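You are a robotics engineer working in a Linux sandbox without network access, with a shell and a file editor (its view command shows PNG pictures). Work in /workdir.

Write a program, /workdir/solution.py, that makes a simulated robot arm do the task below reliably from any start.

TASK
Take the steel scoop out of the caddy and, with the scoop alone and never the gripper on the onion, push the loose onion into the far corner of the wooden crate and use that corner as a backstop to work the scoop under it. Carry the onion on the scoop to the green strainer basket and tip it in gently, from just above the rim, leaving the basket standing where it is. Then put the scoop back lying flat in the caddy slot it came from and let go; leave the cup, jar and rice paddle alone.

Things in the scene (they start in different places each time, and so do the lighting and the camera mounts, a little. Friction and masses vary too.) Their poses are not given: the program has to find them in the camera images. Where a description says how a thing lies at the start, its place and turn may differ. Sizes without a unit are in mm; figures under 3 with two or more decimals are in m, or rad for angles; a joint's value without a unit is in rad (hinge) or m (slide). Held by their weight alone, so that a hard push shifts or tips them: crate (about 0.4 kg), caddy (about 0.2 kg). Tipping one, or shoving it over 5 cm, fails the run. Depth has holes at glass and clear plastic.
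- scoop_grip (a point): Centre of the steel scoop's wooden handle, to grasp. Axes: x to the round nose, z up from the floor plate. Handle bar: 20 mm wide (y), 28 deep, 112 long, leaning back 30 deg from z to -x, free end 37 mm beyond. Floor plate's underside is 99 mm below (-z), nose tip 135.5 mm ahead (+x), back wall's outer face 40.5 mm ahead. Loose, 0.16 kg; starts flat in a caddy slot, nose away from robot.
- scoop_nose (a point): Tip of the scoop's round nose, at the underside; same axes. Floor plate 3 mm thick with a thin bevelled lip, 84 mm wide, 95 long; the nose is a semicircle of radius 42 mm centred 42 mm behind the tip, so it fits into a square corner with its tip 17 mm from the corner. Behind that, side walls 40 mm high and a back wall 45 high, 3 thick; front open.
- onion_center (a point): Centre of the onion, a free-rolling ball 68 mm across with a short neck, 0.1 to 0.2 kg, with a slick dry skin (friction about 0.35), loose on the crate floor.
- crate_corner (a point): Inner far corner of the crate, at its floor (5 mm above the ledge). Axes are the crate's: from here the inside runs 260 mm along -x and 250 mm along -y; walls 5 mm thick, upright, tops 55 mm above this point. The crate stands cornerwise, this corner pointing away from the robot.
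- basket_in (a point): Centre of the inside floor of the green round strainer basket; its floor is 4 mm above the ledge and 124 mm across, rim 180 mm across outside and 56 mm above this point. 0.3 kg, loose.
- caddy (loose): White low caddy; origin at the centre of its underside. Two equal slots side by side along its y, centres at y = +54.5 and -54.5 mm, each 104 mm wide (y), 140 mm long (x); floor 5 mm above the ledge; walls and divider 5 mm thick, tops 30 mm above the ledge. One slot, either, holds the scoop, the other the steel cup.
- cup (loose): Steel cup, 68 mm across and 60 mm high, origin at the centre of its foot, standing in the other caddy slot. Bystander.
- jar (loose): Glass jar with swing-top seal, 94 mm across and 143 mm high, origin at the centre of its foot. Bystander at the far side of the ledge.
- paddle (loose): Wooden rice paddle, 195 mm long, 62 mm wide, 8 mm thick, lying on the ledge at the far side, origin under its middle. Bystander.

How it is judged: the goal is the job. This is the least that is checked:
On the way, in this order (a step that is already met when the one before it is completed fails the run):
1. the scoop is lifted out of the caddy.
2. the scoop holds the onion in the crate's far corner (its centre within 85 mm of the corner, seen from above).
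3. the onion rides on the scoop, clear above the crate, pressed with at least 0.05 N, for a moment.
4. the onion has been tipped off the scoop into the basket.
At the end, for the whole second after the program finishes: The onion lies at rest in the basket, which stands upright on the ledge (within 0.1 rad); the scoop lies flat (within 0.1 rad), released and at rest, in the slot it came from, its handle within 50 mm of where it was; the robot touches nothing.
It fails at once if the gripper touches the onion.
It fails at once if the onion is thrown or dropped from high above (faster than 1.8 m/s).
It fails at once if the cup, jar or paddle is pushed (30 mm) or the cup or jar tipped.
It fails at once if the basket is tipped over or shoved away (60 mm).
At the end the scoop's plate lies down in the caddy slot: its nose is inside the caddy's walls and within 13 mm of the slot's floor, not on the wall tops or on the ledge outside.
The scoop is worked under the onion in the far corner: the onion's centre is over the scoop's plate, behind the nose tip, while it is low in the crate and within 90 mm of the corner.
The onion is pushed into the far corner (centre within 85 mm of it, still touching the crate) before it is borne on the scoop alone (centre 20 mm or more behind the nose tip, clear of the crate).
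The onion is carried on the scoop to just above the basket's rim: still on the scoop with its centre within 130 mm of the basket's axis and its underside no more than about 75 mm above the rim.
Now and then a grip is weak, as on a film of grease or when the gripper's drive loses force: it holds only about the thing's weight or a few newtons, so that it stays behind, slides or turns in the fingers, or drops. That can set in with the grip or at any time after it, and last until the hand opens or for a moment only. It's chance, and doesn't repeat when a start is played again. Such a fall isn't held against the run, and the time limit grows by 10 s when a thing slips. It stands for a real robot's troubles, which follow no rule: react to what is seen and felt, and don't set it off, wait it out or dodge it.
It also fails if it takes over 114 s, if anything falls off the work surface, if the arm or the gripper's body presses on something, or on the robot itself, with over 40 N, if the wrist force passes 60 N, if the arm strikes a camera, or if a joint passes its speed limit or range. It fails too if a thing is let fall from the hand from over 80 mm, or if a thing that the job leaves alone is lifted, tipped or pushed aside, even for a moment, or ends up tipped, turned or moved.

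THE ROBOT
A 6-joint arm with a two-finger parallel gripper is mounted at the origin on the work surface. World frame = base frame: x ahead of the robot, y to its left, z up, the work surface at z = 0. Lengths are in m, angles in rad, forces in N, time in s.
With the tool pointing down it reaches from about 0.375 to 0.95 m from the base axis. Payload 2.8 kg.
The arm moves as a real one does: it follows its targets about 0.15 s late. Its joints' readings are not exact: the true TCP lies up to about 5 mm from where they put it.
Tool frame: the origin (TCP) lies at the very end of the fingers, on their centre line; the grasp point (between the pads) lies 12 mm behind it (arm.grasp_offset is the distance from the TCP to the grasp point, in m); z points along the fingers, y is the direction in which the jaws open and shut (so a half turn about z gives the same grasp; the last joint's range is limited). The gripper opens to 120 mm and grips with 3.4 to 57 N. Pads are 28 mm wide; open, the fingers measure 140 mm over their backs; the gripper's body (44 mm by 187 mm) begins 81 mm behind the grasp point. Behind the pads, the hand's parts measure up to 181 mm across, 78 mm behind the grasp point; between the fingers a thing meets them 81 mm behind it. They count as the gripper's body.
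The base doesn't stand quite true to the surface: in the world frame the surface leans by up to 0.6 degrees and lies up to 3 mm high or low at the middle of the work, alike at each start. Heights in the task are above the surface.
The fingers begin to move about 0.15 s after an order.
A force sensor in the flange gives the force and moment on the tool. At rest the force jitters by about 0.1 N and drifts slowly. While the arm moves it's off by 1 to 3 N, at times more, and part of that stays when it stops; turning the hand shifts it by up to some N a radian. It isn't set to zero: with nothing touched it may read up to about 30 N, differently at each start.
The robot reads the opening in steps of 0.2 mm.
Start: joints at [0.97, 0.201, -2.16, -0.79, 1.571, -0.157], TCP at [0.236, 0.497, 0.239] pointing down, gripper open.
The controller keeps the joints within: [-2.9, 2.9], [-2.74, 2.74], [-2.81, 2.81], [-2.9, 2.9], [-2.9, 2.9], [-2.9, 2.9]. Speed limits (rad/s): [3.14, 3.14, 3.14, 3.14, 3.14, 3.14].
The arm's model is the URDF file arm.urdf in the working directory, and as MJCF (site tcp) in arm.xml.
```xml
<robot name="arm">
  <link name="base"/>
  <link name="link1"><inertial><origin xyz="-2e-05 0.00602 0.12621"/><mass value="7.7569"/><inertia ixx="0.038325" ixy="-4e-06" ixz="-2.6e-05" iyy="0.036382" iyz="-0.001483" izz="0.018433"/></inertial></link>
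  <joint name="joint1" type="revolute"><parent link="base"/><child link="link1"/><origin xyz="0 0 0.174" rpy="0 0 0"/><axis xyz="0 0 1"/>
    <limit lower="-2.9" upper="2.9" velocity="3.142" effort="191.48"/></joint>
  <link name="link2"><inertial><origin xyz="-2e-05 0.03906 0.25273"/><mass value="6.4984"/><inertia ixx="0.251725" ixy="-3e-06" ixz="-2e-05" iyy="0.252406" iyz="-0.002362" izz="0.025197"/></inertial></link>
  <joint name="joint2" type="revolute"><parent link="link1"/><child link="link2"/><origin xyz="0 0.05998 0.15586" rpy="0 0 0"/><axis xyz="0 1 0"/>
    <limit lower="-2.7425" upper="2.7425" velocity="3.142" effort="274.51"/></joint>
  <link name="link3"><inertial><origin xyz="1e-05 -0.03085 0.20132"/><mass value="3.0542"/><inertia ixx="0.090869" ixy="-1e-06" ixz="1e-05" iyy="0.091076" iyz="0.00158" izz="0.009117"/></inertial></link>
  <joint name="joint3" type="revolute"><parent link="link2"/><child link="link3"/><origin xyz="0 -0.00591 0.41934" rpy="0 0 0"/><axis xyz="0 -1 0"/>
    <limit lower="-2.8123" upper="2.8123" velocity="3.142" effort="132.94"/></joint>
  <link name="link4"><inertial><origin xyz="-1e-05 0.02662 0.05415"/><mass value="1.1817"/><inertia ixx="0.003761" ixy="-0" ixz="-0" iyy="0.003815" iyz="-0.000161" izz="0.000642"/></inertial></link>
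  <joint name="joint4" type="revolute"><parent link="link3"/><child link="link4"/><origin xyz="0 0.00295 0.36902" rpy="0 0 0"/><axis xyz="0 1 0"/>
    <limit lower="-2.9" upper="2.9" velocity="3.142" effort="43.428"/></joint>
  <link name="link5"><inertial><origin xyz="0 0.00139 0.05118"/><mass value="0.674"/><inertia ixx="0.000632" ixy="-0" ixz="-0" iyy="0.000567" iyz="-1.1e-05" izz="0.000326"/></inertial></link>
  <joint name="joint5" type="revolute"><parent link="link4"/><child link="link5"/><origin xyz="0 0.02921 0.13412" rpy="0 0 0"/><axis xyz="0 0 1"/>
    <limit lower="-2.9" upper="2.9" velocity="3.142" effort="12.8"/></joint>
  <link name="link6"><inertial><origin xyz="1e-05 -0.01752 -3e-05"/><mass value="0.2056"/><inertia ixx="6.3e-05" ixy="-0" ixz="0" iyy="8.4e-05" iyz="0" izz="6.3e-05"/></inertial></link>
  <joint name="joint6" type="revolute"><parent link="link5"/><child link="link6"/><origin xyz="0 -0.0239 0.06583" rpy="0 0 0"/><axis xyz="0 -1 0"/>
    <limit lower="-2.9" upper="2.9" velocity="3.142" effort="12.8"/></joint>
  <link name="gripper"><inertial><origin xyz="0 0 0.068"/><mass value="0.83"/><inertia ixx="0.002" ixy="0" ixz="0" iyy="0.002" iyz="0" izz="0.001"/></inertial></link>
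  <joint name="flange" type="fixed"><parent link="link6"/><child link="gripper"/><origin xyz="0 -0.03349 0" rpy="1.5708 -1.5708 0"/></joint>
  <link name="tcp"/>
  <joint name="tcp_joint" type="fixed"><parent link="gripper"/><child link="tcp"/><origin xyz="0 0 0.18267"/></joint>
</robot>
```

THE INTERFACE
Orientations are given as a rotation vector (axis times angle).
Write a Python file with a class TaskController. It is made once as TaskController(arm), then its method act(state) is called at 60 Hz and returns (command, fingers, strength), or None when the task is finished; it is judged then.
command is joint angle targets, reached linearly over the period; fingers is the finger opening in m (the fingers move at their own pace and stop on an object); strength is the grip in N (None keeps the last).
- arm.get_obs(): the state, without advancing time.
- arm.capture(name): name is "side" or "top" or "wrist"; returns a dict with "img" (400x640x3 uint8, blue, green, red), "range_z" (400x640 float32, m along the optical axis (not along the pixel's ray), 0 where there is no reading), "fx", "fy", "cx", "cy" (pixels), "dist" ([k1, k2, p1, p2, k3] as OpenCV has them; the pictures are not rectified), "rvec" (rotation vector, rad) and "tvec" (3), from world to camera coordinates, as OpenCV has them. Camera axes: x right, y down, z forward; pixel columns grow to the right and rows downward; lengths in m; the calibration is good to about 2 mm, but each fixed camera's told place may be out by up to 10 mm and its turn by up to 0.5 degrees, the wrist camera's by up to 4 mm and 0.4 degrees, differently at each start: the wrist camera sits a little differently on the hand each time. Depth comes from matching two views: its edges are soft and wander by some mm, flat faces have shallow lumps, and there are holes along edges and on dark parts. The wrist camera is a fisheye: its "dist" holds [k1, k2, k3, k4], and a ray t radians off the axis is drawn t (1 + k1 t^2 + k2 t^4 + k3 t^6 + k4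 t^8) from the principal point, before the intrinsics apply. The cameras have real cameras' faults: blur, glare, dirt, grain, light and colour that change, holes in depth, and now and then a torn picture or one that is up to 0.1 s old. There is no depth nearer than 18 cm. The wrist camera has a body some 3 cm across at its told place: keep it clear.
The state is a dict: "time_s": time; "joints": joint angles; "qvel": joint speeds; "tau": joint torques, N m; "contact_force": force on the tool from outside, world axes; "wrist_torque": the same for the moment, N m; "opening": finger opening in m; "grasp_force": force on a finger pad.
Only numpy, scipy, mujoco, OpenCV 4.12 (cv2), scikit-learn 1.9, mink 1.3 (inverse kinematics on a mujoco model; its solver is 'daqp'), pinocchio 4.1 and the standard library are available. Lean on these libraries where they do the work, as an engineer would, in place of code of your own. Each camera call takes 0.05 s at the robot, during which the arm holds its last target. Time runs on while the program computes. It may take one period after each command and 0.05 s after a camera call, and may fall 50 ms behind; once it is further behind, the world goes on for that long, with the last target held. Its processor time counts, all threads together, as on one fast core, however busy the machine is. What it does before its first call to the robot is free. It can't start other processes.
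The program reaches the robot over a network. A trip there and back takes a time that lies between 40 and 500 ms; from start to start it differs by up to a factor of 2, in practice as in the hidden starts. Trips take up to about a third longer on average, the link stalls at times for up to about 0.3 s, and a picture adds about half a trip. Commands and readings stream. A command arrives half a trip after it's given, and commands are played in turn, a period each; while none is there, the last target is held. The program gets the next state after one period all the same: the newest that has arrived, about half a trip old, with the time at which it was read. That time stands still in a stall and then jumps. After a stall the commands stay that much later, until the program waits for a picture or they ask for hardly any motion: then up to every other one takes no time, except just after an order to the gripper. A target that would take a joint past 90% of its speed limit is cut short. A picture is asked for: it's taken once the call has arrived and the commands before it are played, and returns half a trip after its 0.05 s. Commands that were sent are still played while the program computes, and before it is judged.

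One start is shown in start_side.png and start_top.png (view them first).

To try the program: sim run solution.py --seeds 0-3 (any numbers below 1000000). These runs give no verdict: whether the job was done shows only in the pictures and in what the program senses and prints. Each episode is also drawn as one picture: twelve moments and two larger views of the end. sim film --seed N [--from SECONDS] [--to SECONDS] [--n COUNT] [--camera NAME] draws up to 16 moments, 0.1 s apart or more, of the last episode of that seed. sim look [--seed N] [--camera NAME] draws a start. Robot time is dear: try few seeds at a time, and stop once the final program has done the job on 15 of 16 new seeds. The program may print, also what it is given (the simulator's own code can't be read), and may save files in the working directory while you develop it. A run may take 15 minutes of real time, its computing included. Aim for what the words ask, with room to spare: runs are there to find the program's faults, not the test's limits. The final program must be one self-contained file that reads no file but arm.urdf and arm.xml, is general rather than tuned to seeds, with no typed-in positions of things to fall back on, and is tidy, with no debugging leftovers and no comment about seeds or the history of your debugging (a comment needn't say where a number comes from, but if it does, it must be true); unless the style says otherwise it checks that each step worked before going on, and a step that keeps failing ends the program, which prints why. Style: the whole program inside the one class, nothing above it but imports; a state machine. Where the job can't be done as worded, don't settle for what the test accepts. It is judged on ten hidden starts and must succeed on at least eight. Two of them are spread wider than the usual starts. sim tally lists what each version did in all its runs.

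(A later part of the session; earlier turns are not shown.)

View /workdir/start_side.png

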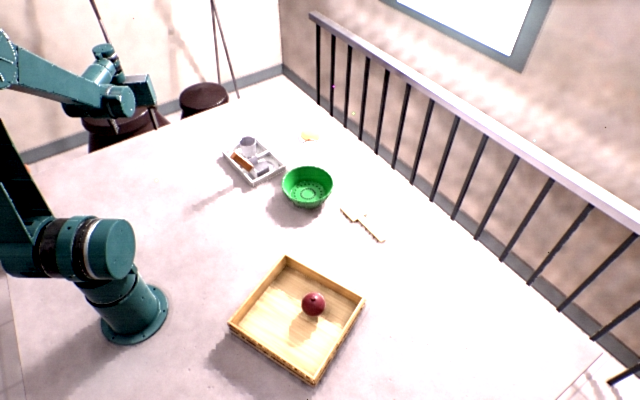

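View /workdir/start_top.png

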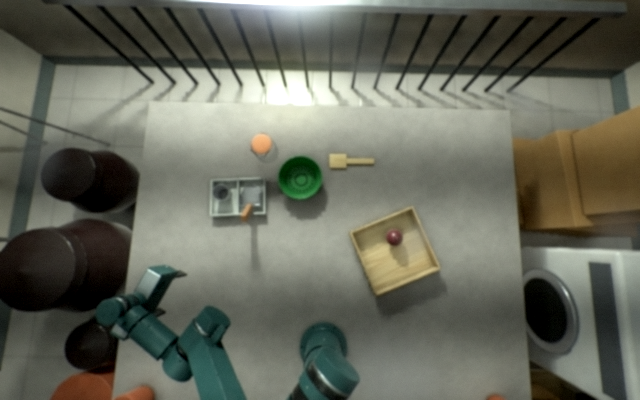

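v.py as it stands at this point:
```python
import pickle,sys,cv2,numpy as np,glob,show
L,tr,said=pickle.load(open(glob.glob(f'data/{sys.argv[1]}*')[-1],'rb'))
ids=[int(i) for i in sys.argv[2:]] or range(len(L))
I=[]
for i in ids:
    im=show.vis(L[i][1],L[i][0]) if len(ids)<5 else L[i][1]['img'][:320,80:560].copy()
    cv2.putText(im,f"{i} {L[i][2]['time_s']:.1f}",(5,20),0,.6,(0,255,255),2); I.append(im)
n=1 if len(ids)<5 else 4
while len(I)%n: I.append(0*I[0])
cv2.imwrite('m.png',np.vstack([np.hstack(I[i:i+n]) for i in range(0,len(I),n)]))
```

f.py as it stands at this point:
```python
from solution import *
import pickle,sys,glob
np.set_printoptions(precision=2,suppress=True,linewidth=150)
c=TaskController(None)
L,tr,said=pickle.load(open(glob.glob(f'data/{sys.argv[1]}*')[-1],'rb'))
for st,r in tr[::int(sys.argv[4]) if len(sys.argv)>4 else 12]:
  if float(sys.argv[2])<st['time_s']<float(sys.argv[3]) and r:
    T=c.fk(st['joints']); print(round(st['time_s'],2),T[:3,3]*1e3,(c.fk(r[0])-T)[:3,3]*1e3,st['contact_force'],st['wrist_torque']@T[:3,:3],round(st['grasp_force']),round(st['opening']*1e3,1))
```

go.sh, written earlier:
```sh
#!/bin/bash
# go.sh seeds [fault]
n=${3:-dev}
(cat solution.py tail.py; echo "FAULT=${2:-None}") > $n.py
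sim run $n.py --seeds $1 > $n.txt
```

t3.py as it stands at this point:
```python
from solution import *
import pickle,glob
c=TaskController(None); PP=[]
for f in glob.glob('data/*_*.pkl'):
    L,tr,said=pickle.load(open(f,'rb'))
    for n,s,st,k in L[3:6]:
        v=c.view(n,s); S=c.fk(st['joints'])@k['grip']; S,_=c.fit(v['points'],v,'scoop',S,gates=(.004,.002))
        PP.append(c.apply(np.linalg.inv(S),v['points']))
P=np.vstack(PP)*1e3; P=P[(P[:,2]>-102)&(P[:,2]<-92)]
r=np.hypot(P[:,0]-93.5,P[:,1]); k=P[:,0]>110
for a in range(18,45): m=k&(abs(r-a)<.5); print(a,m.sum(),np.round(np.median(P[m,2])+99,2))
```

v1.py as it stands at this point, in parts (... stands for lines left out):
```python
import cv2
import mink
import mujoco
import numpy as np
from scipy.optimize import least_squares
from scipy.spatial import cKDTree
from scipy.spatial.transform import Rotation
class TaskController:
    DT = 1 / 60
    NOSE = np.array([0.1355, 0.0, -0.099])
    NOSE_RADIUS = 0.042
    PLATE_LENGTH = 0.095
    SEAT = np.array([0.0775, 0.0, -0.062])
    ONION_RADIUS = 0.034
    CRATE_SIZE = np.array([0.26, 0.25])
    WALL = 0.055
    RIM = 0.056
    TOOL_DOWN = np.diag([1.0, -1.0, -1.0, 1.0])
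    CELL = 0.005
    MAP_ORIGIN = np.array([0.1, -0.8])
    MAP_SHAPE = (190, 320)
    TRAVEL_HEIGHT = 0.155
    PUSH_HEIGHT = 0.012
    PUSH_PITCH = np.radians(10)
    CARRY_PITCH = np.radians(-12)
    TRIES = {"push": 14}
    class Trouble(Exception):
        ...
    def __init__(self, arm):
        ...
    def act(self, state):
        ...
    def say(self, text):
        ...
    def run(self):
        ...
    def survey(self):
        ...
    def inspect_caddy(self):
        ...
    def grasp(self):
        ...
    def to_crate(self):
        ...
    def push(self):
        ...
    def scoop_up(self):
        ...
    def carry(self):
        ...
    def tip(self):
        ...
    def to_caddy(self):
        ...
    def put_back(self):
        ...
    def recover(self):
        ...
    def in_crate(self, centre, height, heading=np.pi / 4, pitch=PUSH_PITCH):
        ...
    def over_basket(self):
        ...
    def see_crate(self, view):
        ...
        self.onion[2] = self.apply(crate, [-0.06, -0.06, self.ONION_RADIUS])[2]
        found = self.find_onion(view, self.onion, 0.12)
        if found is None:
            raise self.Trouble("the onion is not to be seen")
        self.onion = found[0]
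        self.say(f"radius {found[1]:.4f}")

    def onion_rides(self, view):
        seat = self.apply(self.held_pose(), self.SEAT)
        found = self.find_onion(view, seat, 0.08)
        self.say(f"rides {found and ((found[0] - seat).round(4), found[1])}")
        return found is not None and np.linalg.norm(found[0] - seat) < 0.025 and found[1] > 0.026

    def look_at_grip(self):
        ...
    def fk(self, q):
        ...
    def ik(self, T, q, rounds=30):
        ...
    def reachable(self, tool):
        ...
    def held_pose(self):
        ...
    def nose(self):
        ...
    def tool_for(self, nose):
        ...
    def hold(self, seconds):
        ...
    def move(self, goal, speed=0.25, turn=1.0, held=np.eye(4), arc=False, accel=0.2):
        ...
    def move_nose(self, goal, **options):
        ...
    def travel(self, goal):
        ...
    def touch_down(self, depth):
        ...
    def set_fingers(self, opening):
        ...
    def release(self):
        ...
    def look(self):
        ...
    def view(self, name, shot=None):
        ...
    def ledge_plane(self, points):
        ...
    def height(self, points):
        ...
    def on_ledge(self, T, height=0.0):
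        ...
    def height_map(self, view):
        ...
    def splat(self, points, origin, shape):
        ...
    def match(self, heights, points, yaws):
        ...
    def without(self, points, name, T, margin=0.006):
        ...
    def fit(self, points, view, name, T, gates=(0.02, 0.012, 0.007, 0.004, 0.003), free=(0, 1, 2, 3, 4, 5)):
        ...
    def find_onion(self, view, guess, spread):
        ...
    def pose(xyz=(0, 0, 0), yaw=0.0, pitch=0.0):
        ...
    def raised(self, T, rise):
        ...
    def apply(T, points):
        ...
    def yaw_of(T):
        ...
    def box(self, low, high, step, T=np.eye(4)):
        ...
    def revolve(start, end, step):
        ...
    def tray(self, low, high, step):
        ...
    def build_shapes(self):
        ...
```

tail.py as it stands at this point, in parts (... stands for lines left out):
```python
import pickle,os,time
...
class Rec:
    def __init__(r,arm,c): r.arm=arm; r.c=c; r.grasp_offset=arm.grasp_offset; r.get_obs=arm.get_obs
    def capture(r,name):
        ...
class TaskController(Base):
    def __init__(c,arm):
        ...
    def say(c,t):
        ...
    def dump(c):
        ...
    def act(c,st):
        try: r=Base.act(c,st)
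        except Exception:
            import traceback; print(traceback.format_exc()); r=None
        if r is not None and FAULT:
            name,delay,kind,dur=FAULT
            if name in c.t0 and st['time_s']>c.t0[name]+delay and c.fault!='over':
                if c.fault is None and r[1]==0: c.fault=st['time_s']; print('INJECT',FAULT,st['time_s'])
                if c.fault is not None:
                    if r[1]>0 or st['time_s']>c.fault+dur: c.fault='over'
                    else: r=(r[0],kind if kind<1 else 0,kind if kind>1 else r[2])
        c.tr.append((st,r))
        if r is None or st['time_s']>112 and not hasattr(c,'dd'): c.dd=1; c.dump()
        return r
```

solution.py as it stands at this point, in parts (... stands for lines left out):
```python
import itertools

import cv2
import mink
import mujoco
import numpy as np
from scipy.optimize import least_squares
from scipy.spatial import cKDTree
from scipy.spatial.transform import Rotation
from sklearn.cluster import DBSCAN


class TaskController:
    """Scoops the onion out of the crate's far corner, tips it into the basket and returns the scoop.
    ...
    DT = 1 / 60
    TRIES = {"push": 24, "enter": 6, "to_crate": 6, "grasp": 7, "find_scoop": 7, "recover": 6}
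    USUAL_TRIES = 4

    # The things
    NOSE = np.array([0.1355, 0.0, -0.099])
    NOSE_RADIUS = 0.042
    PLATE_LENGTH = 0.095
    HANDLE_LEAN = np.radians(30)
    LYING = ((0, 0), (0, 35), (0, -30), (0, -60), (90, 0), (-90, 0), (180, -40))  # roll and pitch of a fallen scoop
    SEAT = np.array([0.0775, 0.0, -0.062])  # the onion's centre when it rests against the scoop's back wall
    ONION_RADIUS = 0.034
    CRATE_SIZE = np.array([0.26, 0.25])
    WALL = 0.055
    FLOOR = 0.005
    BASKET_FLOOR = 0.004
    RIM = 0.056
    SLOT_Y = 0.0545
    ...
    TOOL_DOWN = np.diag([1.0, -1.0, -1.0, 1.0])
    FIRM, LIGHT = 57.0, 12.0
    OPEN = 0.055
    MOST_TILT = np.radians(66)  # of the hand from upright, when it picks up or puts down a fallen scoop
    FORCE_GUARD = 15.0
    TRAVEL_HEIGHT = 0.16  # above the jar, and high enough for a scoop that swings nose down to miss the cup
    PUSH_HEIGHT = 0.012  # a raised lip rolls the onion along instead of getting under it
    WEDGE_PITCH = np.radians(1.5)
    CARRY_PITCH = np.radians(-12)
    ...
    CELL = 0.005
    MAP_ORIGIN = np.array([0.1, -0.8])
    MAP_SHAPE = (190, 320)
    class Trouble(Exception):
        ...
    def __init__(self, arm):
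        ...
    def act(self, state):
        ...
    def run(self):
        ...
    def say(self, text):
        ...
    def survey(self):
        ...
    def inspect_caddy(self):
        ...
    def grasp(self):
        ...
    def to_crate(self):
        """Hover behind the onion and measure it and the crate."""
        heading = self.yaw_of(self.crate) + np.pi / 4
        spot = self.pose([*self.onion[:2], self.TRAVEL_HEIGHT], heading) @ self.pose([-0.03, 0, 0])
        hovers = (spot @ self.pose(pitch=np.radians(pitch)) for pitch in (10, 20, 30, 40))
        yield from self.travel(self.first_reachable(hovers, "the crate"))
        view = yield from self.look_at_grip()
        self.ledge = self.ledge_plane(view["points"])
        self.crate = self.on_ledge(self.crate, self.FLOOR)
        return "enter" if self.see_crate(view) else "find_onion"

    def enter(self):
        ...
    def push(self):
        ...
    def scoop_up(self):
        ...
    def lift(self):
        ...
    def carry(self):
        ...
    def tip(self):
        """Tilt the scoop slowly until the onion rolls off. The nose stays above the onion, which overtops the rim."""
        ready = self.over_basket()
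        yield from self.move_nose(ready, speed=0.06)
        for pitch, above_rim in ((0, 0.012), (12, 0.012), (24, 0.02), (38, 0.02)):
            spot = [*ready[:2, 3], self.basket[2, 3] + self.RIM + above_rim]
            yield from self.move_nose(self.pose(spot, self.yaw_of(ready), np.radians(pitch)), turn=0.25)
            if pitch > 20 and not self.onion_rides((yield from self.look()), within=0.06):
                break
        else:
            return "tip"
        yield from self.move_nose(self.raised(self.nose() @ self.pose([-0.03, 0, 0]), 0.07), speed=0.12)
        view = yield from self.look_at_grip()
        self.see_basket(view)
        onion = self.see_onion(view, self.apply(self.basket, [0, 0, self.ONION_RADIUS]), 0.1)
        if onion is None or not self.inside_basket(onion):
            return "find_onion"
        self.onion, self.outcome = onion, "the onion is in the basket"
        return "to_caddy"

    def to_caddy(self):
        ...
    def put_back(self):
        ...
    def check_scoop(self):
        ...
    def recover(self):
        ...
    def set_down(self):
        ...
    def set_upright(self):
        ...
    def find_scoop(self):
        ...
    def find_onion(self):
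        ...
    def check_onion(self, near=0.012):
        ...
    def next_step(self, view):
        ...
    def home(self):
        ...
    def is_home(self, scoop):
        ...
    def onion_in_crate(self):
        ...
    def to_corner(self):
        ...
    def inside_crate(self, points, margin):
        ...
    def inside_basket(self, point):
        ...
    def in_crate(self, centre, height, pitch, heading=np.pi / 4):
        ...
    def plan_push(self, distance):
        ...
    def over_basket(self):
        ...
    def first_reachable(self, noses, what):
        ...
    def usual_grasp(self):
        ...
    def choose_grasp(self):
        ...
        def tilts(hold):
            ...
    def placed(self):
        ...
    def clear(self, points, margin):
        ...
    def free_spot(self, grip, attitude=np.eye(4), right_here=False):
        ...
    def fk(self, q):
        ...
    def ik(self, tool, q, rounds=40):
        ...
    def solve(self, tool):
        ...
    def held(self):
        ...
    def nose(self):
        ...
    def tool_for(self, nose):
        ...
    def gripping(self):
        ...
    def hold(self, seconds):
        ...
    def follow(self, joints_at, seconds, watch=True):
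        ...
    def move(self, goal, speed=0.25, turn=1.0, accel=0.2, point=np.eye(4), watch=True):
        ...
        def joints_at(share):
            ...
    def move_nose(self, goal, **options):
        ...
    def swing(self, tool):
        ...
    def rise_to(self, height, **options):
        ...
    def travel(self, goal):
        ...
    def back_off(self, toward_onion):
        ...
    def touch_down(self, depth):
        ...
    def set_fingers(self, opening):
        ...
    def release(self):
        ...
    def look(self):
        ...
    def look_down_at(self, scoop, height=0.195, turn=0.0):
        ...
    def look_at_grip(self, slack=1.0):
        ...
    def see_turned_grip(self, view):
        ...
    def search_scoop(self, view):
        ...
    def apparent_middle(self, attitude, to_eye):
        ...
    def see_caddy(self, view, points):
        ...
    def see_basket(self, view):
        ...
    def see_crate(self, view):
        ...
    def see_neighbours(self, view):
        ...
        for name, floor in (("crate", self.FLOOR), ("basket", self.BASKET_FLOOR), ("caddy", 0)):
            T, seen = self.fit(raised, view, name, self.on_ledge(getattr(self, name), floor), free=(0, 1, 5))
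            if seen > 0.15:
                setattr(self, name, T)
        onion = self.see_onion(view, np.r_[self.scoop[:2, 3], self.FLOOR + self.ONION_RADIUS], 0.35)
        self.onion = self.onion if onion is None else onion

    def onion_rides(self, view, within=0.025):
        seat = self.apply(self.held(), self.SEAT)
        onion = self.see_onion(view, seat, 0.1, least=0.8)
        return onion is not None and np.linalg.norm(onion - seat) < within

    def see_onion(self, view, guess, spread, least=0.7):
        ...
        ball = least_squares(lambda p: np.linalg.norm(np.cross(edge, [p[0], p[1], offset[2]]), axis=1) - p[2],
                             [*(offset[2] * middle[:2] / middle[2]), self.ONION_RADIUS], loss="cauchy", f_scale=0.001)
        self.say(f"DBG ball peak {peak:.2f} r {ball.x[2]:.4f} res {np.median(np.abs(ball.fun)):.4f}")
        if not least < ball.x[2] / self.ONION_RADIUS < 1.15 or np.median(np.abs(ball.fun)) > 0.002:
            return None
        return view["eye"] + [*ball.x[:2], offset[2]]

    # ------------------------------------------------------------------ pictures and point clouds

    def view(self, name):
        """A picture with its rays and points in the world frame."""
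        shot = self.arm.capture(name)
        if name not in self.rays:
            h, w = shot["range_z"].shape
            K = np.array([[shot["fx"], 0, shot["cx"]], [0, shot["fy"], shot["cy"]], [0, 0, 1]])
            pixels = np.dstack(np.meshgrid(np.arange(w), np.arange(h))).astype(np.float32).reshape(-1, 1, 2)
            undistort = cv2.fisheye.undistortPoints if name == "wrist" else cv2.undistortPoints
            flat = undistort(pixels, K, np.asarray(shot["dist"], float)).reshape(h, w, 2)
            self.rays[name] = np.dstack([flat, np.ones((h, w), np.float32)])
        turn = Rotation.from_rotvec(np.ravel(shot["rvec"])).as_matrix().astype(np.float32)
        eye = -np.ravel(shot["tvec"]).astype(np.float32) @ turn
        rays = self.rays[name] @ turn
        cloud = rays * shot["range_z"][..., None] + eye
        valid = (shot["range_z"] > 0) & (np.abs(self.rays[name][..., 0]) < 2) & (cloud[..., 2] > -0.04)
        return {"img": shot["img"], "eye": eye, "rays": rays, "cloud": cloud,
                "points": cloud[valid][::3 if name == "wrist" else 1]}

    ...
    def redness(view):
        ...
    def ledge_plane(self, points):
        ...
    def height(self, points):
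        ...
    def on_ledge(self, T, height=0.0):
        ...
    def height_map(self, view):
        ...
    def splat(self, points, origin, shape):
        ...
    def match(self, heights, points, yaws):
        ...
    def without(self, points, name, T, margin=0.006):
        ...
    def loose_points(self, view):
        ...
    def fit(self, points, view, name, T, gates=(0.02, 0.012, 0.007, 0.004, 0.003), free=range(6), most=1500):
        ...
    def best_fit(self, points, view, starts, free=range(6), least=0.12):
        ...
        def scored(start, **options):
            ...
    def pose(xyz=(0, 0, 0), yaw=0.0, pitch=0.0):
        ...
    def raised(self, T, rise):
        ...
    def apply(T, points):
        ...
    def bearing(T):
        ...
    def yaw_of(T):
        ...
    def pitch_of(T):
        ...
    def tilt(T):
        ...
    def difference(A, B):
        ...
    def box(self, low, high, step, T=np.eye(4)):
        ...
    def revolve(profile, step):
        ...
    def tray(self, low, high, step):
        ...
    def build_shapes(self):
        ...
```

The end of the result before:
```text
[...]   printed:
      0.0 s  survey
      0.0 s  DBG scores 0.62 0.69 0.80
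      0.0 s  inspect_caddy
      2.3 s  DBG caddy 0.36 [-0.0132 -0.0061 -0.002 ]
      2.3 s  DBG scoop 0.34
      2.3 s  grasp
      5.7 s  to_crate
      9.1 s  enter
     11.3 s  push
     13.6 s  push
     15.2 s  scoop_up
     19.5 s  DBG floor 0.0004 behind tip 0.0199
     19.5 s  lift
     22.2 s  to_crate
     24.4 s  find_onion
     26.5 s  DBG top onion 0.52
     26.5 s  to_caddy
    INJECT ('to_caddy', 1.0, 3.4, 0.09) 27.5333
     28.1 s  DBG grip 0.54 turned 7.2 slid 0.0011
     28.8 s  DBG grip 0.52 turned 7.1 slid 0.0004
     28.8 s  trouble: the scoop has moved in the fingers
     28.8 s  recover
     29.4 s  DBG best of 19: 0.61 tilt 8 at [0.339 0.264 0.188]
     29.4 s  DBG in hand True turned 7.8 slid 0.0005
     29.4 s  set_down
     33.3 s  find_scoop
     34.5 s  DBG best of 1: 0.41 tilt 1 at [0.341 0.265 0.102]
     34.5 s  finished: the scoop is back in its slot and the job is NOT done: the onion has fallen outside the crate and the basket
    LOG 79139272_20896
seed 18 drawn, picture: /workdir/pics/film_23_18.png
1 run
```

```bash
cd /workdir; sed -n '/15.2 s  scoop_up/,/26.5 s  to_caddy/p' fb.txt; python v.py 7913 6 7 8 9 10 11 12 13; python f.py 7913 18.3 22.3 5; sim film --seed 18 --from 18.5 --to 23 --n 16 --camera wrist
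```

View /workdir/m.png

```text
     15.2 s  scoop_up
          # 7 wrist
     19.5 s  DBG crate 0.42 [ 0.0001  0.     -0.0003]
     19.5 s  DBG ball peak 0.44 r 0.0314 res 0.0019
     19.5 s  DBG onion [-0.0281 -0.0275]
     19.5 s  DBG floor 0.0004 behind tip 0.0199
     19.5 s  lift
          # 8 wrist
     22.2 s  DBG grip 0.45 turned 0.3 slid 0.0013
     22.2 s  DBG ball peak 0.33 r 0.0244 res 0.0044
     22.2 s  to_crate
          # 9 wrist
     24.4 s  DBG grip 0.69 turned 0.1 slid 0.0005
     24.4 s  DBG crate 0.45 [ 0.0011 -0.0011 -0.0005]
     24.4 s  DBG ball peak 0.38 r 0.0361 res 0.0008
     24.4 s  find_onion
          # 10 top
     26.5 s  DBG top onion 0.52
     26.5 s  to_caddy
18.38 [ 361.65 -222.92   92.52] [-0.5   0.41  1.1 ] [-3.54 -9.7   2.53] [ 0.03  0.05 -0.18] 57 19.8
18.47 [ 361.73 -222.95   92.37] [-0.29  0.29  1.24] [-3.37 -9.65  3.02] [ 0.02  0.18 -0.18] 57 19.8
18.55 [ 361.73 -222.97   92.38] [ 8.15 -4.08  1.07] [-3.74 -9.55  2.77] [ 0.03  0.16 -0.18] 57 19.8
18.63 [ 361.74 -222.92   92.39] [ 23.87 -12.31   0.76] [-3.1  -9.84  2.53] [-0.01  0.34 -0.16] 57 19.8
18.72 [ 361.53 -222.72   92.57] [ 41.03 -21.34   0.24] [ -2.67 -10.14   2.19] [-0.04  0.41 -0.15] 57 19.8
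18.8 [ 361.58 -222.22   92.15] [ 53.06 -28.13   0.43] [-8.17 -8.23  9.51] [-0.24  0.21 -0.08] 57 19.8
18.88 [ 370.13 -226.1    92.89] [ 46.91 -25.5   -0.37] [-5.09 -8.77  2.35] [ 0.01 -0.   -0.19] 57 19.8
18.97 [ 383.99 -233.45   93.16] [ 33.05 -18.15  -0.63] [-3.8  -8.25 -0.02] [ 0.02 -0.07 -0.18] 57 19.8
19.05 [ 398.47 -241.24   93.03] [ 18.57 -10.37  -0.5 ] [-2.83 -9.96  0.35] [ 0.02 -0.22 -0.17] 57 19.8
19.13 [ 408.52 -246.64   92.96] [ 8.53 -4.97 -0.43] [ -2.34 -10.57  -1.33] [ 0.   -0.07 -0.17] 57 19.8
19.22 [ 412.77 -248.64   92.74] [ 4.2  -2.91 -0.2 ] [-3.19 -9.5  -0.16] [ 0.01 -0.11 -0.19] 57 19.8
19.62 [ 416.54 -251.23   92.47] [-0.95  0.84  0.3 ] [-4.06 -9.35  0.55] [ 0.04 -0.13 -0.2 ] 57 19.8
19.7 [ 416.68 -251.35   92.45] [-1.67  1.42  0.35] [-3.97 -9.34  0.65] [ 0.04 -0.13 -0.2 ] 57 19.8
19.78 [ 416.76 -251.41   92.41] [-2.63  1.94  0.09] [-4.1  -9.22  0.61] [ 0.02 -0.13 -0.2 ] 57 19.8
19.87 [ 417.45 -252.02   92.49] [-4.95  3.4  -0.59] [-3.   -9.8  -2.46] [ 0.05 -0.34 -0.18] 57 19.8
19.95 [ 417.01 -251.5    92.41] [-6.64  3.99 -1.36] [-2.96 -9.54 -2.02] [-0.02 -0.31 -0.17] 57 19.8
20.03 [ 416.03 -250.46   92.29] [-8.03  4.19 -2.31] [ -3.39 -10.15  -2.38] [-0.05 -0.35 -0.15] 57 19.8
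20.12 [ 415.81 -249.16   92.4 ] [-10.21   4.13  -3.61] [ -2.74 -10.06  -2.21] [ 0.01 -0.32 -0.17] 57 19.8
20.2 [ 414.69 -247.59   91.82] [-11.31   3.72  -4.25] [ -3.39 -10.43  -2.34] [-0.19 -0.53 -0.1 ] 57 19.8
20.28 [ 412.75 -246.18   90.69] [-11.27   3.31  -4.27] [ -3.56 -10.07  -2.5 ] [-0.2  -0.61 -0.1 ] 57 19.8
20.37 [ 410.63 -245.02   89.47] [-10.59   2.9   -4.  ] [ -3.26 -10.31  -2.56] [-0.18 -0.61 -0.1 ] 57 19.8
20.45 [ 408.47 -243.86   88.11] [-9.33  2.2  -3.26] [ -3.42 -10.03  -2.35] [-0.14 -0.6  -0.12] 57 19.8
20.53 [ 406.3  -242.65   86.58] [-7.4   1.12 -1.85] [-3.59 -9.93 -3.21] [-0.07 -0.69 -0.16] 57 19.8
20.62 [ 404.58 -241.63   85.27] [-5.95  0.23  1.25] [-3.31 -9.74 -2.59] [-0.04 -0.57 -0.15] 57 19.8
20.7 [ 403.07 -240.85   84.04] [-5.05 -0.23  6.48] [-2.96 -9.66 -2.59] [-0.   -0.61 -0.17] 57 19.8
20.78 [ 401.91 -240.25   83.07] [-4.76 -0.37 13.22] [-2.37 -9.99 -2.3 ] [-0.01 -0.65 -0.15] 57 19.8
20.87 [ 401.34 -240.08   83.67] [-5.26  0.02 19.72] [-2.55 -9.78 -2.84] [ 0.02 -0.63 -0.16] 57 19.8
20.95 [ 399.74 -239.68   84.28] [-4.88  0.25 27.09] [-2.09 -9.65 -4.24] [ 0.04 -0.69 -0.16] 57 19.8
21.03 [ 399.03 -240.32   89.85] [-5.45  1.56 29.95] [-2.43 -9.85 -2.78] [-0.01 -0.49 -0.16] 57 19.8
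21.12 [ 397.82 -240.31   96.11] [-5.51  2.22 32.11] [ -2.88 -10.27  -3.76] [-0.05 -0.72 -0.15] 57 19.8
21.2 [ 396.79 -240.01  103.57] [-5.69  2.55 32.63] [ -2.52 -10.17  -2.81] [-0.03 -0.61 -0.16] 57 19.8
21.28 [ 395.6  -239.56  111.55] [-5.57  2.65 31.74] [-2.93 -9.36 -2.07] [-0.01 -0.63 -0.15] 57 19.8
21.37 [ 394.35 -238.95  119.94] [-5.19  2.49 29.13] [ -3.07 -10.65  -2.63] [-0.06 -0.63 -0.14] 57 19.8
21.45 [ 393.21 -238.19  128.37] [-4.66  2.06 24.7 ] [ -2.73 -10.57  -2.66] [-0.01 -0.63 -0.16] 57 19.8
21.53 [ 392.   -237.58  136.31] [-3.72  1.59 18.55] [-2.7  -9.93 -2.  ] [-0.01 -0.63 -0.16] 57 19.8
21.62 [ 390.97 -237.04  143.43] [-2.7   1.05 11.48] [-2.63 -9.96 -2.43] [-0.03 -0.62 -0.16] 57 19.8
21.7 [ 390.15 -236.59  149.24] [-1.88  0.6   5.68] [-2.7  -9.71 -2.12] [-0.01 -0.63 -0.16] 57 19.8
21.78 [ 389.46 -236.23  153.02] [-1.19  0.24  1.9 ] [ -2.25 -10.31  -2.37] [-0.01 -0.62 -0.16] 57 19.8
21.87 [ 388.92 -236.05  154.55] [-0.64  0.06  0.36] [ -2.51 -10.01  -2.16] [-0.02 -0.61 -0.16] 57 19.8
22.27 [ 388.18 -235.89  154.68] [ 0.1  -0.11  1.61] [-2.56 -9.95 -2.66] [-0.02 -0.63 -0.16] 57 19.8
picture: /workdir/pics/part_2_18.png
```

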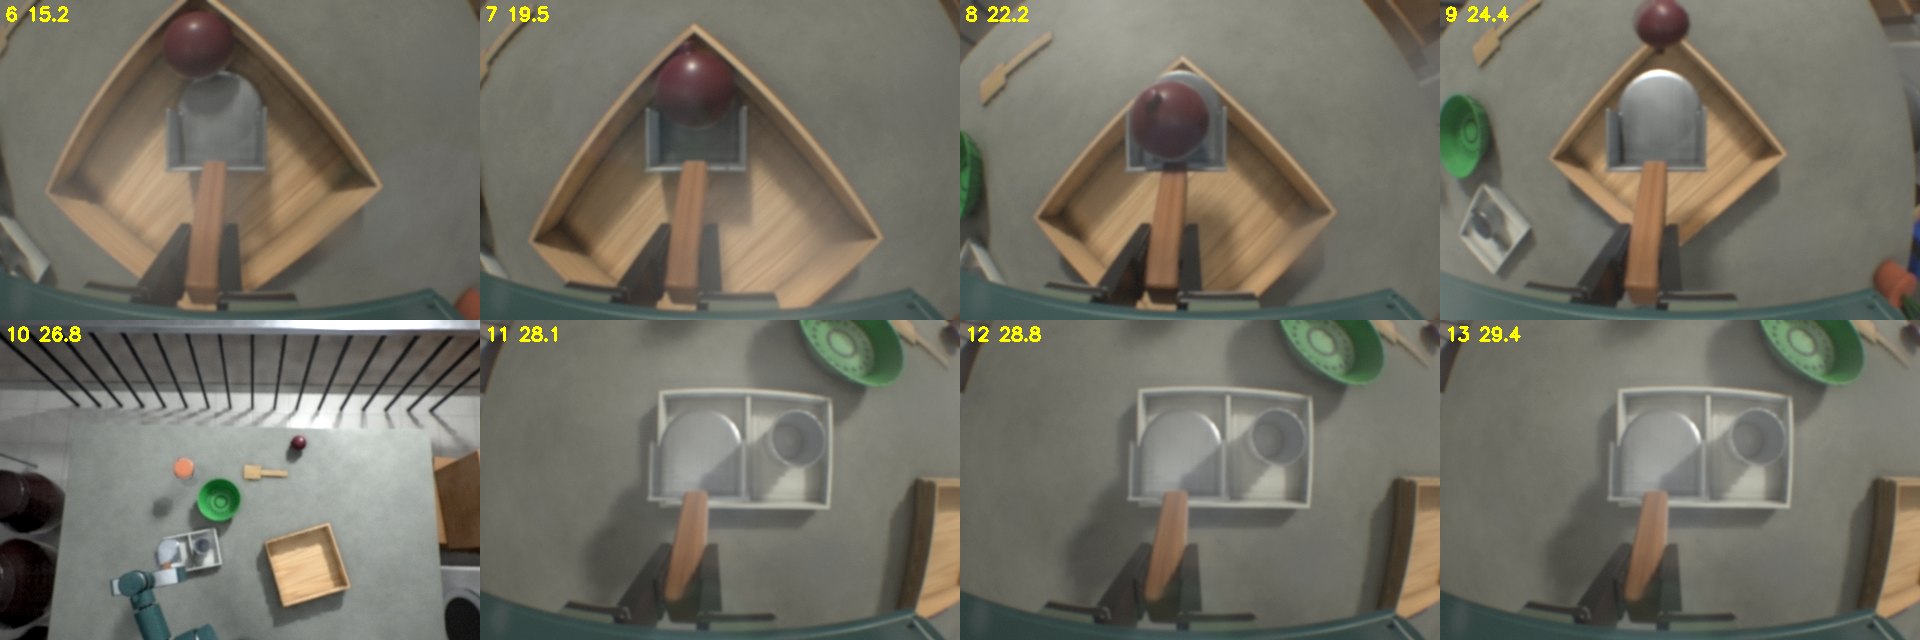

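```bash
cd /workdir; python - <<'E'
s=open('solution.py').read()
def rep(a,b):
    global s
    assert s.count(a)==1,a
    s=s.replace(a,b)
a=s.index("    def onion_rides"); b=s.index("    # ------------------------------------------------------------------ pictures and point")
s=s[:a]+'''    def onion_rides(self, view, hidden=0.7):
        """Whether something red hides at least this share of the middle of the scoop's plate."""
        plate = self.shapes["scoop"]
        plate = plate[(plate[:, 5] > 0.9) & (plate[:, 2] < -0.09) & (np.abs(plate[:, :2] - [0.088, 0]) < [0.035, 0.015]).all(1)]
        plate = self.apply(self.held(), plate[:, :3])
        unseen = np.isinf(cKDTree(view["points"]).query(plate, distance_upper_bound=0.008)[0])
        self.say(f"DBG rides {unseen.mean():.2f} red {np.percentile(self.sample(view, self.redness(view), plate[None]), 85):.2f}")
        return unseen.mean() > hidden and np.percentile(self.sample(view, self.redness(view), plate[None]), 85) > 0.06

    def see_onion(self, view, guess, spread):
        """The onion's centre, level with the guess, or None: a red patch, then the outline of a ball of its size.

        Colour is used because the onion is often nearer than the depth camera can measure.
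        """
        rays = view["rays"] / np.linalg.norm(view["rays"], axis=2, keepdims=True)
        offset = guess - view["eye"]
        distance = np.linalg.norm(offset)
        redness = self.redness(view)
        near = rays @ offset > distance * np.cos(np.arctan(spread / distance))
        size = int(view["K"][0, 0] * 1.3 * self.ONION_RADIUS / distance)
        _, peak, _, (col, row) = cv2.minMaxLoc(cv2.blur(redness * near, (size, size), borderType=cv2.BORDER_CONSTANT))
        if peak < 0.1:
            return None
        # A patch square to the line of sight, 1 mm to a pixel, in which the outline is a circle.
        sight = rays[row, col] * offset[2] / rays[row, col, 2]
        across = np.linalg.svd(sight[None])[2][1:]
        grid = np.dstack(np.meshgrid(*[np.arange(-62, 63)] * 2)) / 1000
        patch = view["eye"] + sight + grid @ across
        colours = np.log(self.sample(view, cv2.GaussianBlur(view["img"].astype(np.float32), (0, 0), 1.0), patch) + 8)
        slope = cv2.Sobel(colours, -1, 1, 0) + 1j * cv2.Sobel(colours, -1, 0, 1)
        edges = (slope ** 2).sum(2) / ((np.abs(slope) ** 2).sum(2) + 0.1)  # doubled angles: either way round counts
        spoke = (grid @ [1, 1j])[22:-22, 22:-22]
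        radius = self.ONION_RADIUS / np.sqrt(1 - self.ONION_RADIUS ** 2 / (sight @ sight))
        ring = np.exp(-((np.abs(spoke) - radius) / 0.0015) ** 2 + 2j * np.angle(spoke))
        disc = np.abs(spoke) < radius
        outline = fftconvolve(edges, ring.conj(), "valid").real / np.abs(ring).sum()
        filling = fftconvolve(self.sample(view, redness, patch), disc, "valid") / disc.sum()
        row, col = np.unravel_index(np.argmax(outline + filling / peak), outline.shape)
        self.say(f"DBG ball peak {peak:.2f} outline {outline[row, col]:.2f} fill {filling[row, col]:.2f}")
        if outline[row, col] < 0.15:
            return None
        sight = patch[row + 40, col + 40] - view["eye"]
        return view["eye"] + sight * offset[2] / sight[2]

'''+s[b:]
rep("self.onion_rides((yield from self.look()), within=0.06)","self.onion_rides((yield from self.look()), hidden=0.25)")
rep("from scipy.spatial import","from scipy.signal import fftconvolve\nfrom scipy.spatial import")
rep("""        if name not in self.rays:
            h, w = shot["range_z"].shape
            K = np.array([[shot["fx"], 0, shot["cx"]], [0, shot["fy"], shot["cy"]], [0, 0, 1]])
""","""        K = np.array([[shot["fx"], 0, shot["cx"]], [0, shot["fy"], shot["cy"]], [0, 0, 1]])
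        dist = np.asarray(shot["dist"], float)
        if name not in self.rays:
            h, w = shot["range_z"].shape
""")
rep("""np.asarray(shot["dist"], float)).reshape""","dist).reshape")
rep("""        return {"img": shot["img"], "eye": eye, "rays": rays, "cloud": cloud,
                "points": cloud[valid][::3 if name == "wrist" else 1]}
""","""        return {"img": shot["img"], "K": K, "dist": dist, "turn": turn, "eye": eye, "rays": rays, "cloud": cloud,
                "points": cloud[valid][::3 if name == "wrist" else 1]}

    @staticmethod
    def sample(view, image, points):
        \"\"\"The values of a wrist image where a grid of world points shows.\"\"\"
        local = ((points - view["eye"]) @ view["turn"].T).astype(float)
        pixels, _ = cv2.fisheye.projectPoints(local.reshape(-1, 1, 3), np.zeros(3), np.zeros(3), view["K"], view["dist"])
        pixels = pixels.reshape(*points.shape[:2], 2).astype(np.float32)
        return cv2.remap(image, pixels, None, cv2.INTER_LINEAR, borderMode=cv2.BORDER_REPLICATE)
""")
rep("""    SEAT = np.array([0.0775, 0.0, -0.062])  # the onion's centre when it rests against the scoop's back wall
""","")
open('solution.py','w').write(s)
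E
cat > t6.py <<'E'
from solution import *
import pickle,glob,time,sys
class A:
    grasp_offset=.0115
    def capture(a,n): return a.shot
arm=A(); c=TaskController(arm); msgs=[]; c.say=msgs.append; tiles=[]; rows={}; rng=np.random.default_rng(0); errs=[]
for f in sorted(glob.glob('data/*_*.pkl')):
    L,tr,said=pickle.load(open(f,'rb'))
    for i,(n,s,st,k) in enumerate(L):
        if n!='wrist' or 'grip' not in k: continue
        state=[t for tt,t in said if tt<st['time_s']-.05 and ' ' not in t][-1]
        arm.shot=s; v=c.view(n); c.state=st; c.grip=k['grip']; c.ledge=k['ledge']
        msgs.clear(); c.onion_rides(v); w=msgs[0].split(); rows.setdefault(state,[]).append((float(w[2]),float(w[4])))
        if state in('to_crate','enter','push','scoop_up','tip'):
            g=k['onion'].copy(); g[2]=c.apply(k['crate'],[-.06,-.06,.034])[2]
            if state=='tip': g=c.apply(k['basket'],[0,0,.034])
            t=time.process_time(); o=c.see_onion(v,g,.15); t=time.process_time()-t; m=msgs[-1]
            rows.setdefault('o_'+state,[]).append((float(m.split()[5]),float(m.split()[7])) if 'ball' in m else (-1,-1))
            if o is None: print(f,i,state,m); continue
            px=cv2.fisheye.projectPoints(((o-v['eye'])@v['turn'].T).reshape(1,1,3).astype(float),np.zeros(3),np.zeros(3),v['K'],v['dist'])[0].ravel()
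            yy,xx=np.mgrid[:400,:640]; cc=px+rng.normal(0,20,2); a=.7*np.exp(-((xx-cc[0])**2+(yy-cc[1])**2)/2/30**2)[...,None]
            v2=dict(v,img=np.uint8(v['img']*(1-a)+a*v['img'].mean())); o2=c.see_onion(v2,g,.15); errs.append(99 if o2 is None else np.linalg.norm(o2-o)*1e3)
            if state=='scoop_up': print('corner',c.apply(np.linalg.inv(k['crate']),o).round(4),end=' ')
            r=v['rays']/np.linalg.norm(v['rays'],axis=2,keepdims=True); e=np.abs(np.linalg.norm(np.cross(r,o-v['eye']),axis=2)-.034)<.0006
            im=v['img'].copy(); im[e]=(0,255,0); im=cv2.copyMakeBorder(im,60,60,60,60,0); x,y=px.astype(int); tiles.append(im[max(y,0):max(y,0)+120,x:x+120])
print(t)
for k,r in rows.items(): r=np.array(r); print(k,len(r),np.percentile(r[:,0],[0,5,50,95,100]).round(2),np.percentile(r[:,1],[0,5,50,95,100]).round(2))
print('haze',np.percentile(errs,[50,90,95,100]),np.mean(np.array(errs)>90))
tiles=tiles[::max(1,len(tiles)//112)][:112]; tiles+=[0*tiles[0]]*(-len(tiles)%14)
cv2.imwrite('m.png',np.vstack([np.hstack(tiles[i:i+14]) for i in range(0,len(tiles),14)]))
E
OMP_NUM_THREADS=1 python t6.py
```

View /workdir/m.png

```text
corner [-0.032  -0.0316  0.0339] data/0cb55d28_19931.pkl 11 to_crate DBG rides 0.00 red -0.03
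corner [-0.0326 -0.0319  0.0339] data/0cb55d28_19984.pkl 11 tip DBG rides 0.00 red -0.03
corner [-0.033  -0.0357  0.034 ] corner [-0.0467 -0.0403  0.034 ] corner [-0.0327 -0.0309  0.034 ] corner [-0.0489 -0.0304  0.034 ] corner [-0.032  -0.0305  0.034 ] corner [-0.0432 -0.04    0.034 ] corner [-0.0318 -0.0311  0.0339] corner [-0.0064 -0.0047  0.0342] data/50dab20f_18730.pkl 9 scoop_up DBG rides 0.00 red 0.03
data/50dab20f_18730.pkl 10 to_crate DBG rides 0.00 red 0.03
corner [-0.0316 -0.029   0.0341] corner [-0.0468 -0.053   0.0341] corner [-0.0319 -0.03    0.034 ] corner [-0.0582 -0.0577  0.034 ] corner [-0.032  -0.0312  0.0343] corner [-0.0311 -0.0323  0.0341] corner [-0.0312 -0.0334  0.0341] corner [-0.0305 -0.03    0.0338] corner [-0.0442 -0.036   0.0339] corner [-0.0315 -0.0291  0.0339] corner [-0.0615 -0.0544  0.0339] corner [-0.0341 -0.0311  0.034 ] corner [-0.0448 -0.0482  0.0341] corner [-0.0301 -0.0322  0.0341] corner [-0.0337 -0.0323  0.034 ] corner [-0.0423 -0.0385  0.034 ] corner [-0.0334 -0.0305  0.0341] corner [-0.0486 -0.0507  0.0341] corner [-0.0338 -0.0306  0.034 ] corner [-0.0324 -0.0307  0.0341] corner [-0.0265 -0.0238  0.0341] corner [-0.0335 -0.0319  0.0341] corner [-0.0446 -0.0451  0.0341] 0.018311981000000088
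grasp 24 [0. 0. 0. 0. 0.] [-0.05 -0.04 -0.02  0.03  0.03]
to_crate 25 [0. 0. 0. 0. 0.] [-0.05 -0.05 -0.02  0.03  0.03]
o_to_crate 25 [-1.   -0.74  0.49  0.7   0.72] [-1.   -0.78  0.28  0.37  0.42]
enter 10 [0. 0. 0. 0. 0.] [-0.05 -0.05 -0.03  0.02  0.02]
o_enter 10 [0.51 0.51 0.57 0.69 0.71] [0.19 0.19 0.28 0.42 0.42]
push 60 [0. 0. 0. 0. 0.] [-0.05 -0.05 -0.01  0.04  0.04]
o_push 60 [0.43 0.47 0.55 0.64 0.67] [0.16 0.22 0.4  0.43 0.44]
scoop_up 34 [0.   0.31 0.66 0.96 0.98] [0.03 0.22 0.48 0.6  0.62]
o_scoop_up 34 [-1.    0.21  0.6   0.69  0.71] [-1.    0.24  0.41  0.49  0.51]
lift 9 [0.86 0.86 0.89 0.94 0.96] [0.32 0.36 0.56 0.64 0.65]
carry 19 [0.86 0.86 0.89 0.92 0.93] [0.25 0.38 0.58 0.63 0.7 ]
recover 7 [0.   0.   0.54 1.   1.  ] [-0.03 -0.02  0.02  0.2   0.27]
to_caddy 21 [0.   0.   0.   0.82 0.85] [-0.05 -0.05 -0.02  0.03  0.03]
tip 25 [0. 0. 0. 0. 0.] [-0.05 -0.05 -0.02  0.03  0.03]
o_tip 25 [-1.    0.25  0.55  0.78  0.82] [-1.    0.05  0.26  0.34  0.36]
haze [ 0.96367361 27.5656473  99.         99.        ] 0.09333333333333334
```

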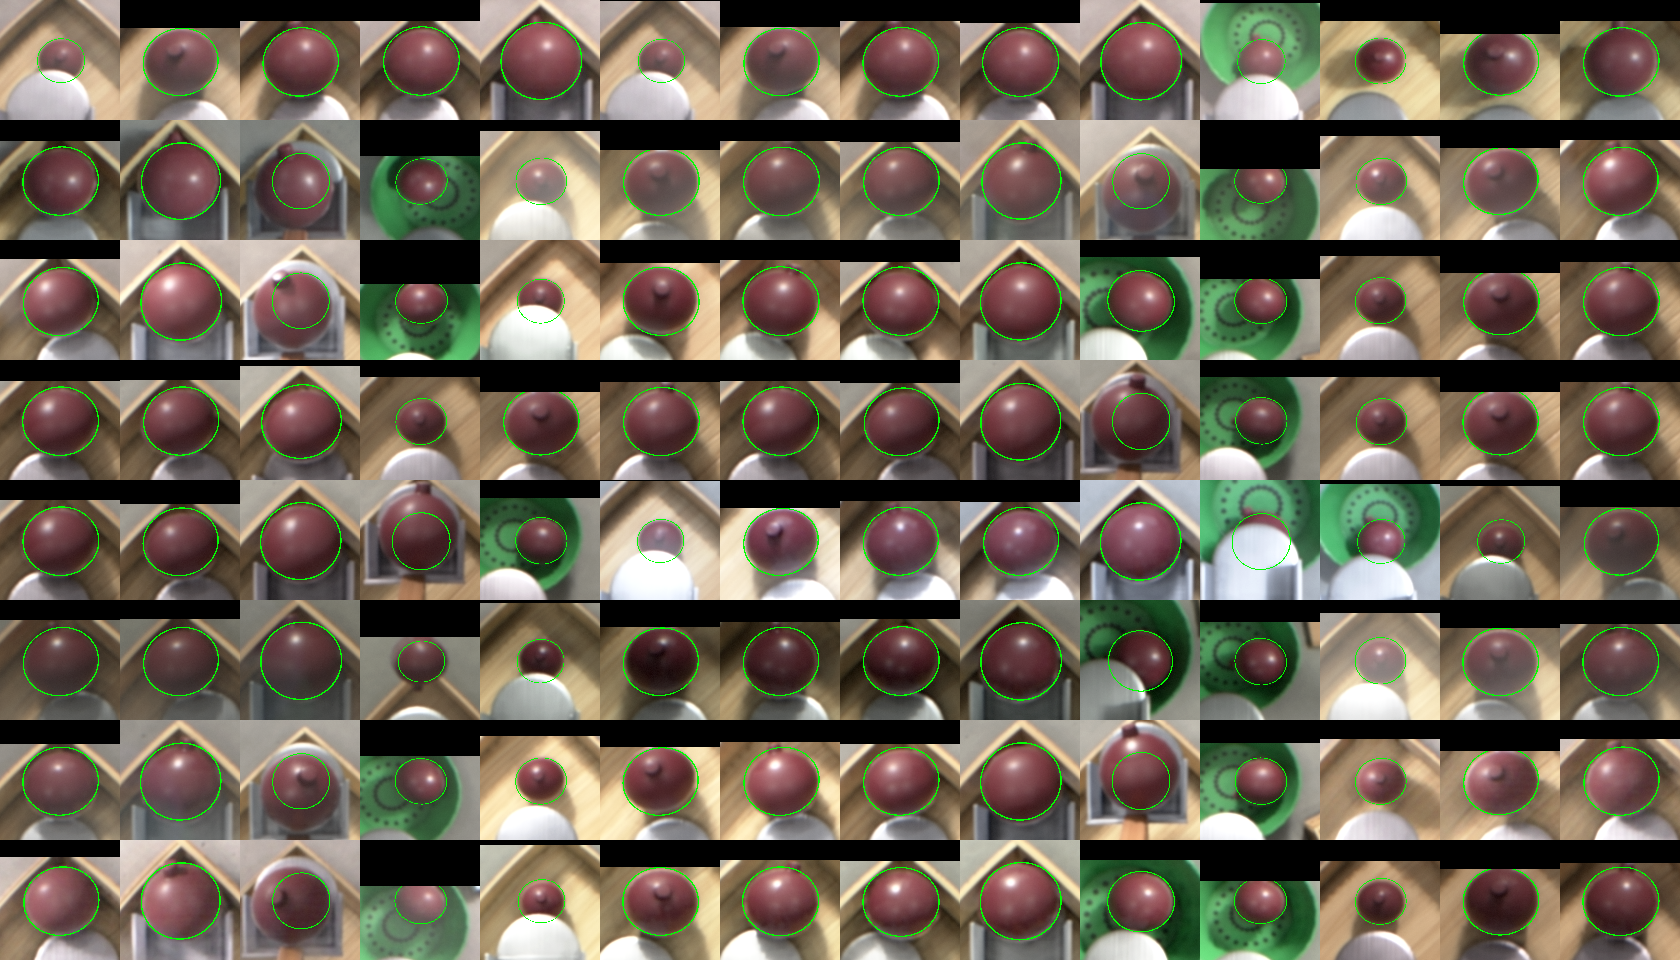

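```bash
cd /workdir; python - <<'E'
s=open('solution.py').read()
def rep(a,b):
    global s
    assert s.count(a)==1,a
    s=s.replace(a,b)
rep("def onion_rides(self, view, hidden=0.7):","def onion_rides(self, view):")
rep("Whether something red hides at least this share of the middle of the scoop's plate.","Whether something red hides the middle of the scoop's plate from the depth camera.")
rep("unseen.mean() > hidden","unseen.mean() > 0.25")
rep("self.onion_rides((yield from self.look()), hidden=0.25)","self.onion_rides((yield from self.look()))")
rep("if peak < 0.1:\n            return None","if peak < 0.07:\n            return None")
rep("outline[row, col] < 0.15","outline[row, col] < 0.2")
rep("heading) @ self.pose([-0.03, 0, 0])\n        hovers","heading) @ self.pose([-0.045, 0, 0])\n        hovers")
open('solution.py','w').write(s)
s=open('tail.py').read()
s=s.replace("        try: r=Base.act","        if FAULT and c.fault not in(None,'over') and st['opening']>.012: st=dict(st,grasp_force=57.)\n        try: r=Base.act")
open('tail.py','w').write(s)
E
./go.sh 18 "('put_back',0.2,3.4,99)" fa;  ./go.sh 19 "('grasp',1.5,3.4,99)" fb; ./go.sh 20 "('push',0.6,3.4,99)" fc; ./go.sh 21 "('to_caddy',1.0,3.4,99)" fd; for f in fa fb fc fd; do grep -vE '#|DBG (ball|crate|onion|rides|grip 0.[4-7]. turned 0|sco|basket)' $f.txt; done
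```

```text
seed 18: ran (39.99 s, 0.82 s of it while the program computed)
  peaks (forces smoothed over 0.04 s; joint_speed as a share of its limit): {'wrist_N': 8.01, 'joint_speed': 0.37}
  printed:
      0.0 s  survey
      0.0 s  inspect_caddy
      2.3 s  DBG caddy 0.36 [-0.0132 -0.0061 -0.002 ]
      2.3 s  grasp
      5.7 s  to_crate
      9.0 s  enter
     11.3 s  push
     13.6 s  push
     15.3 s  scoop_up
     19.7 s  DBG floor 0.0004 behind tip 0.0253
     19.7 s  lift
     22.5 s  carry
     26.1 s  tip
     30.9 s  to_caddy
     33.4 s  DBG caddy 0.23 [ 0.0002 -0.0005  0.0003]
     33.4 s  put_back
    INJECT ('put_back', 0.2, 3.4, 99) 33.6417
     37.9 s  check_scoop
     38.5 s  DBG back 0.48 tilt 0.003 [-0.0021  0.0013  0.0001]
     38.5 s  finished: the scoop is back in its slot and the onion is in the basket
    LOG 79139272_21026
seed 18 drawn, picture: /workdir/pics/film_24_18.png
1 run
seed 19: ran (53.02 s, 1.23 s of it while the program computed)
  peaks (forces smoothed over 0.04 s; joint_speed as a share of its limit): {'wrist_N': 6.2, 'joint_speed': 0.47}
  printed:
      0.0 s  survey
      0.0 s  inspect_caddy
      2.2 s  DBG caddy 0.35 [-0.0167 -0.0089 -0.0054]
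      2.2 s  grasp
    INJECT ('grasp', 1.5, 3.4, 99) 3.725
      5.7 s  DBG grip 0.26 turned 7.0 slid 0.0131
      6.3 s  DBG grip 0.31 turned 10.3 slid 0.0098
      6.3 s  trouble: the scoop has moved in the fingers
      6.3 s  recover
      7.0 s  DBG best of 19: 0.63 tilt 20 at [0.397 0.42  0.143]
      7.0 s  DBG in hand True turned 20.5 slid 0.0034
      7.0 s  set_down
     11.3 s  find_scoop
     12.5 s  DBG best of 1: 0.43 tilt 1 at [0.396 0.418 0.099]
     12.5 s  grasp
     16.0 s  DBG grip 0.68 turned 1.5 slid 0.0034
     16.0 s  to_crate
     20.1 s  enter
     22.4 s  push
     24.7 s  push
     26.7 s  scoop_up
     31.0 s  DBG floor 0.0004 behind tip 0.0264
     31.0 s  lift
     33.7 s  DBG grip 0.44 turned 1.2 slid 0.0003
     33.7 s  carry
     38.2 s  tip
     43.0 s  DBG grip 0.70 turned 1.0 slid 0.0010
     43.0 s  to_caddy
     46.0 s  DBG caddy 0.23 [ 0.0002 -0.0011  0.0005]
     46.0 s  put_back
     50.8 s  check_scoop
     51.5 s  DBG back 0.47 tilt 0.006 [0.0006 0.0013 0.0003]
     51.5 s  finished: the scoop is back in its slot and the onion is in the basket
    LOG 38acf938_21066
seed 19 drawn, picture: /workdir/pics/film_25_19.png
1 run
seed 20: ran (52.53 s, 1.33 s of it while the program computed)
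  peaks (forces smoothed over 0.04 s; joint_speed as a share of its limit): {'wrist_N': 8.33, 'joint_speed': 0.59}
  printed:
      0.0 s  survey
      0.0 s  inspect_caddy
      2.3 s  DBG caddy 0.35 [-0.0096  0.0095 -0.001 ]
      2.3 s  grasp
      5.7 s  to_crate
      8.9 s  enter
     11.1 s  push
    INJECT ('push', 0.6, 3.4, 99) 11.725
     13.4 s  DBG grip 0.58 turned 5.4 slid 0.0005
     14.0 s  DBG grip 0.59 turned 5.2 slid 0.0006
     14.0 s  trouble: the scoop has moved in the fingers
     14.0 s  recover
     14.6 s  DBG best of 19: 0.60 tilt 16 at [ 0.322 -0.246  0.134]
     14.6 s  DBG in hand True turned 5.8 slid 0.0003
     14.6 s  set_down
     18.5 s  find_scoop
     19.6 s  DBG best of 1: 0.46 tilt 1 at [ 0.288 -0.235  0.102]
     19.6 s  grasp
     23.1 s  DBG grip 0.70 turned 1.5 slid 0.0032
     23.1 s  to_crate
     24.5 s  enter
     26.8 s  push
     29.0 s  scoop_up
     33.2 s  DBG floor 0.0006 behind tip 0.0243
     33.2 s  lift
     35.9 s  carry
     38.4 s  tip
     43.0 s  to_caddy
     45.5 s  DBG caddy 0.20 [-0.0053 -0.0009 -0.0038]
     45.5 s  put_back
     50.5 s  check_scoop
     51.1 s  DBG back 0.47 tilt 0.005 [-0.0003  0.0009 -0.0003]
     51.1 s  finished: the scoop is back in its slot and the onion is in the basket
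    LOG 6bd69c5b_21106
seed 20 drawn, picture: /workdir/pics/film_26_20.png
1 run
seed 21: ran (41.13 s, 1.13 s of it while the program computed)
  peaks (forces smoothed over 0.04 s; joint_speed as a share of its limit): {'wrist_N': 8.82, 'joint_speed': 0.33}
  printed:
      0.0 s  survey
      0.0 s  inspect_caddy
      2.2 s  DBG caddy 0.34 [-0.0175 -0.0075 -0.0036]
      2.2 s  grasp
      5.6 s  to_crate
      9.0 s  enter
     11.2 s  push
     13.4 s  push
     15.0 s  scoop_up
     19.1 s  DBG floor 0.0010 behind tip 0.0247
     19.1 s  lift
     21.7 s  carry
     25.2 s  tip
     30.0 s  to_caddy
    INJECT ('to_caddy', 1.0, 3.4, 99) 30.9833
     32.6 s  DBG grip 0.24 turned 9.0 slid 0.0096
     33.2 s  DBG grip 0.21 turned 7.3 slid 0.0102
     33.2 s  trouble: the scoop has moved in the fingers
     33.2 s  recover
     33.8 s  DBG best of 19: 0.60 tilt 22 at [0.393 0.305 0.184]
     33.8 s  DBG in hand True turned 22.1 slid 0.0004
     33.8 s  set_down
     38.5 s  find_scoop
     39.6 s  DBG best of 1: 0.37 tilt 1 at [0.397 0.307 0.1  ]
     39.6 s  finished: the scoop is back in its slot and the onion is in the basket
    LOG c186722b_21134
seed 21 drawn, picture: /workdir/pics/film_27_21.png
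1 run
```

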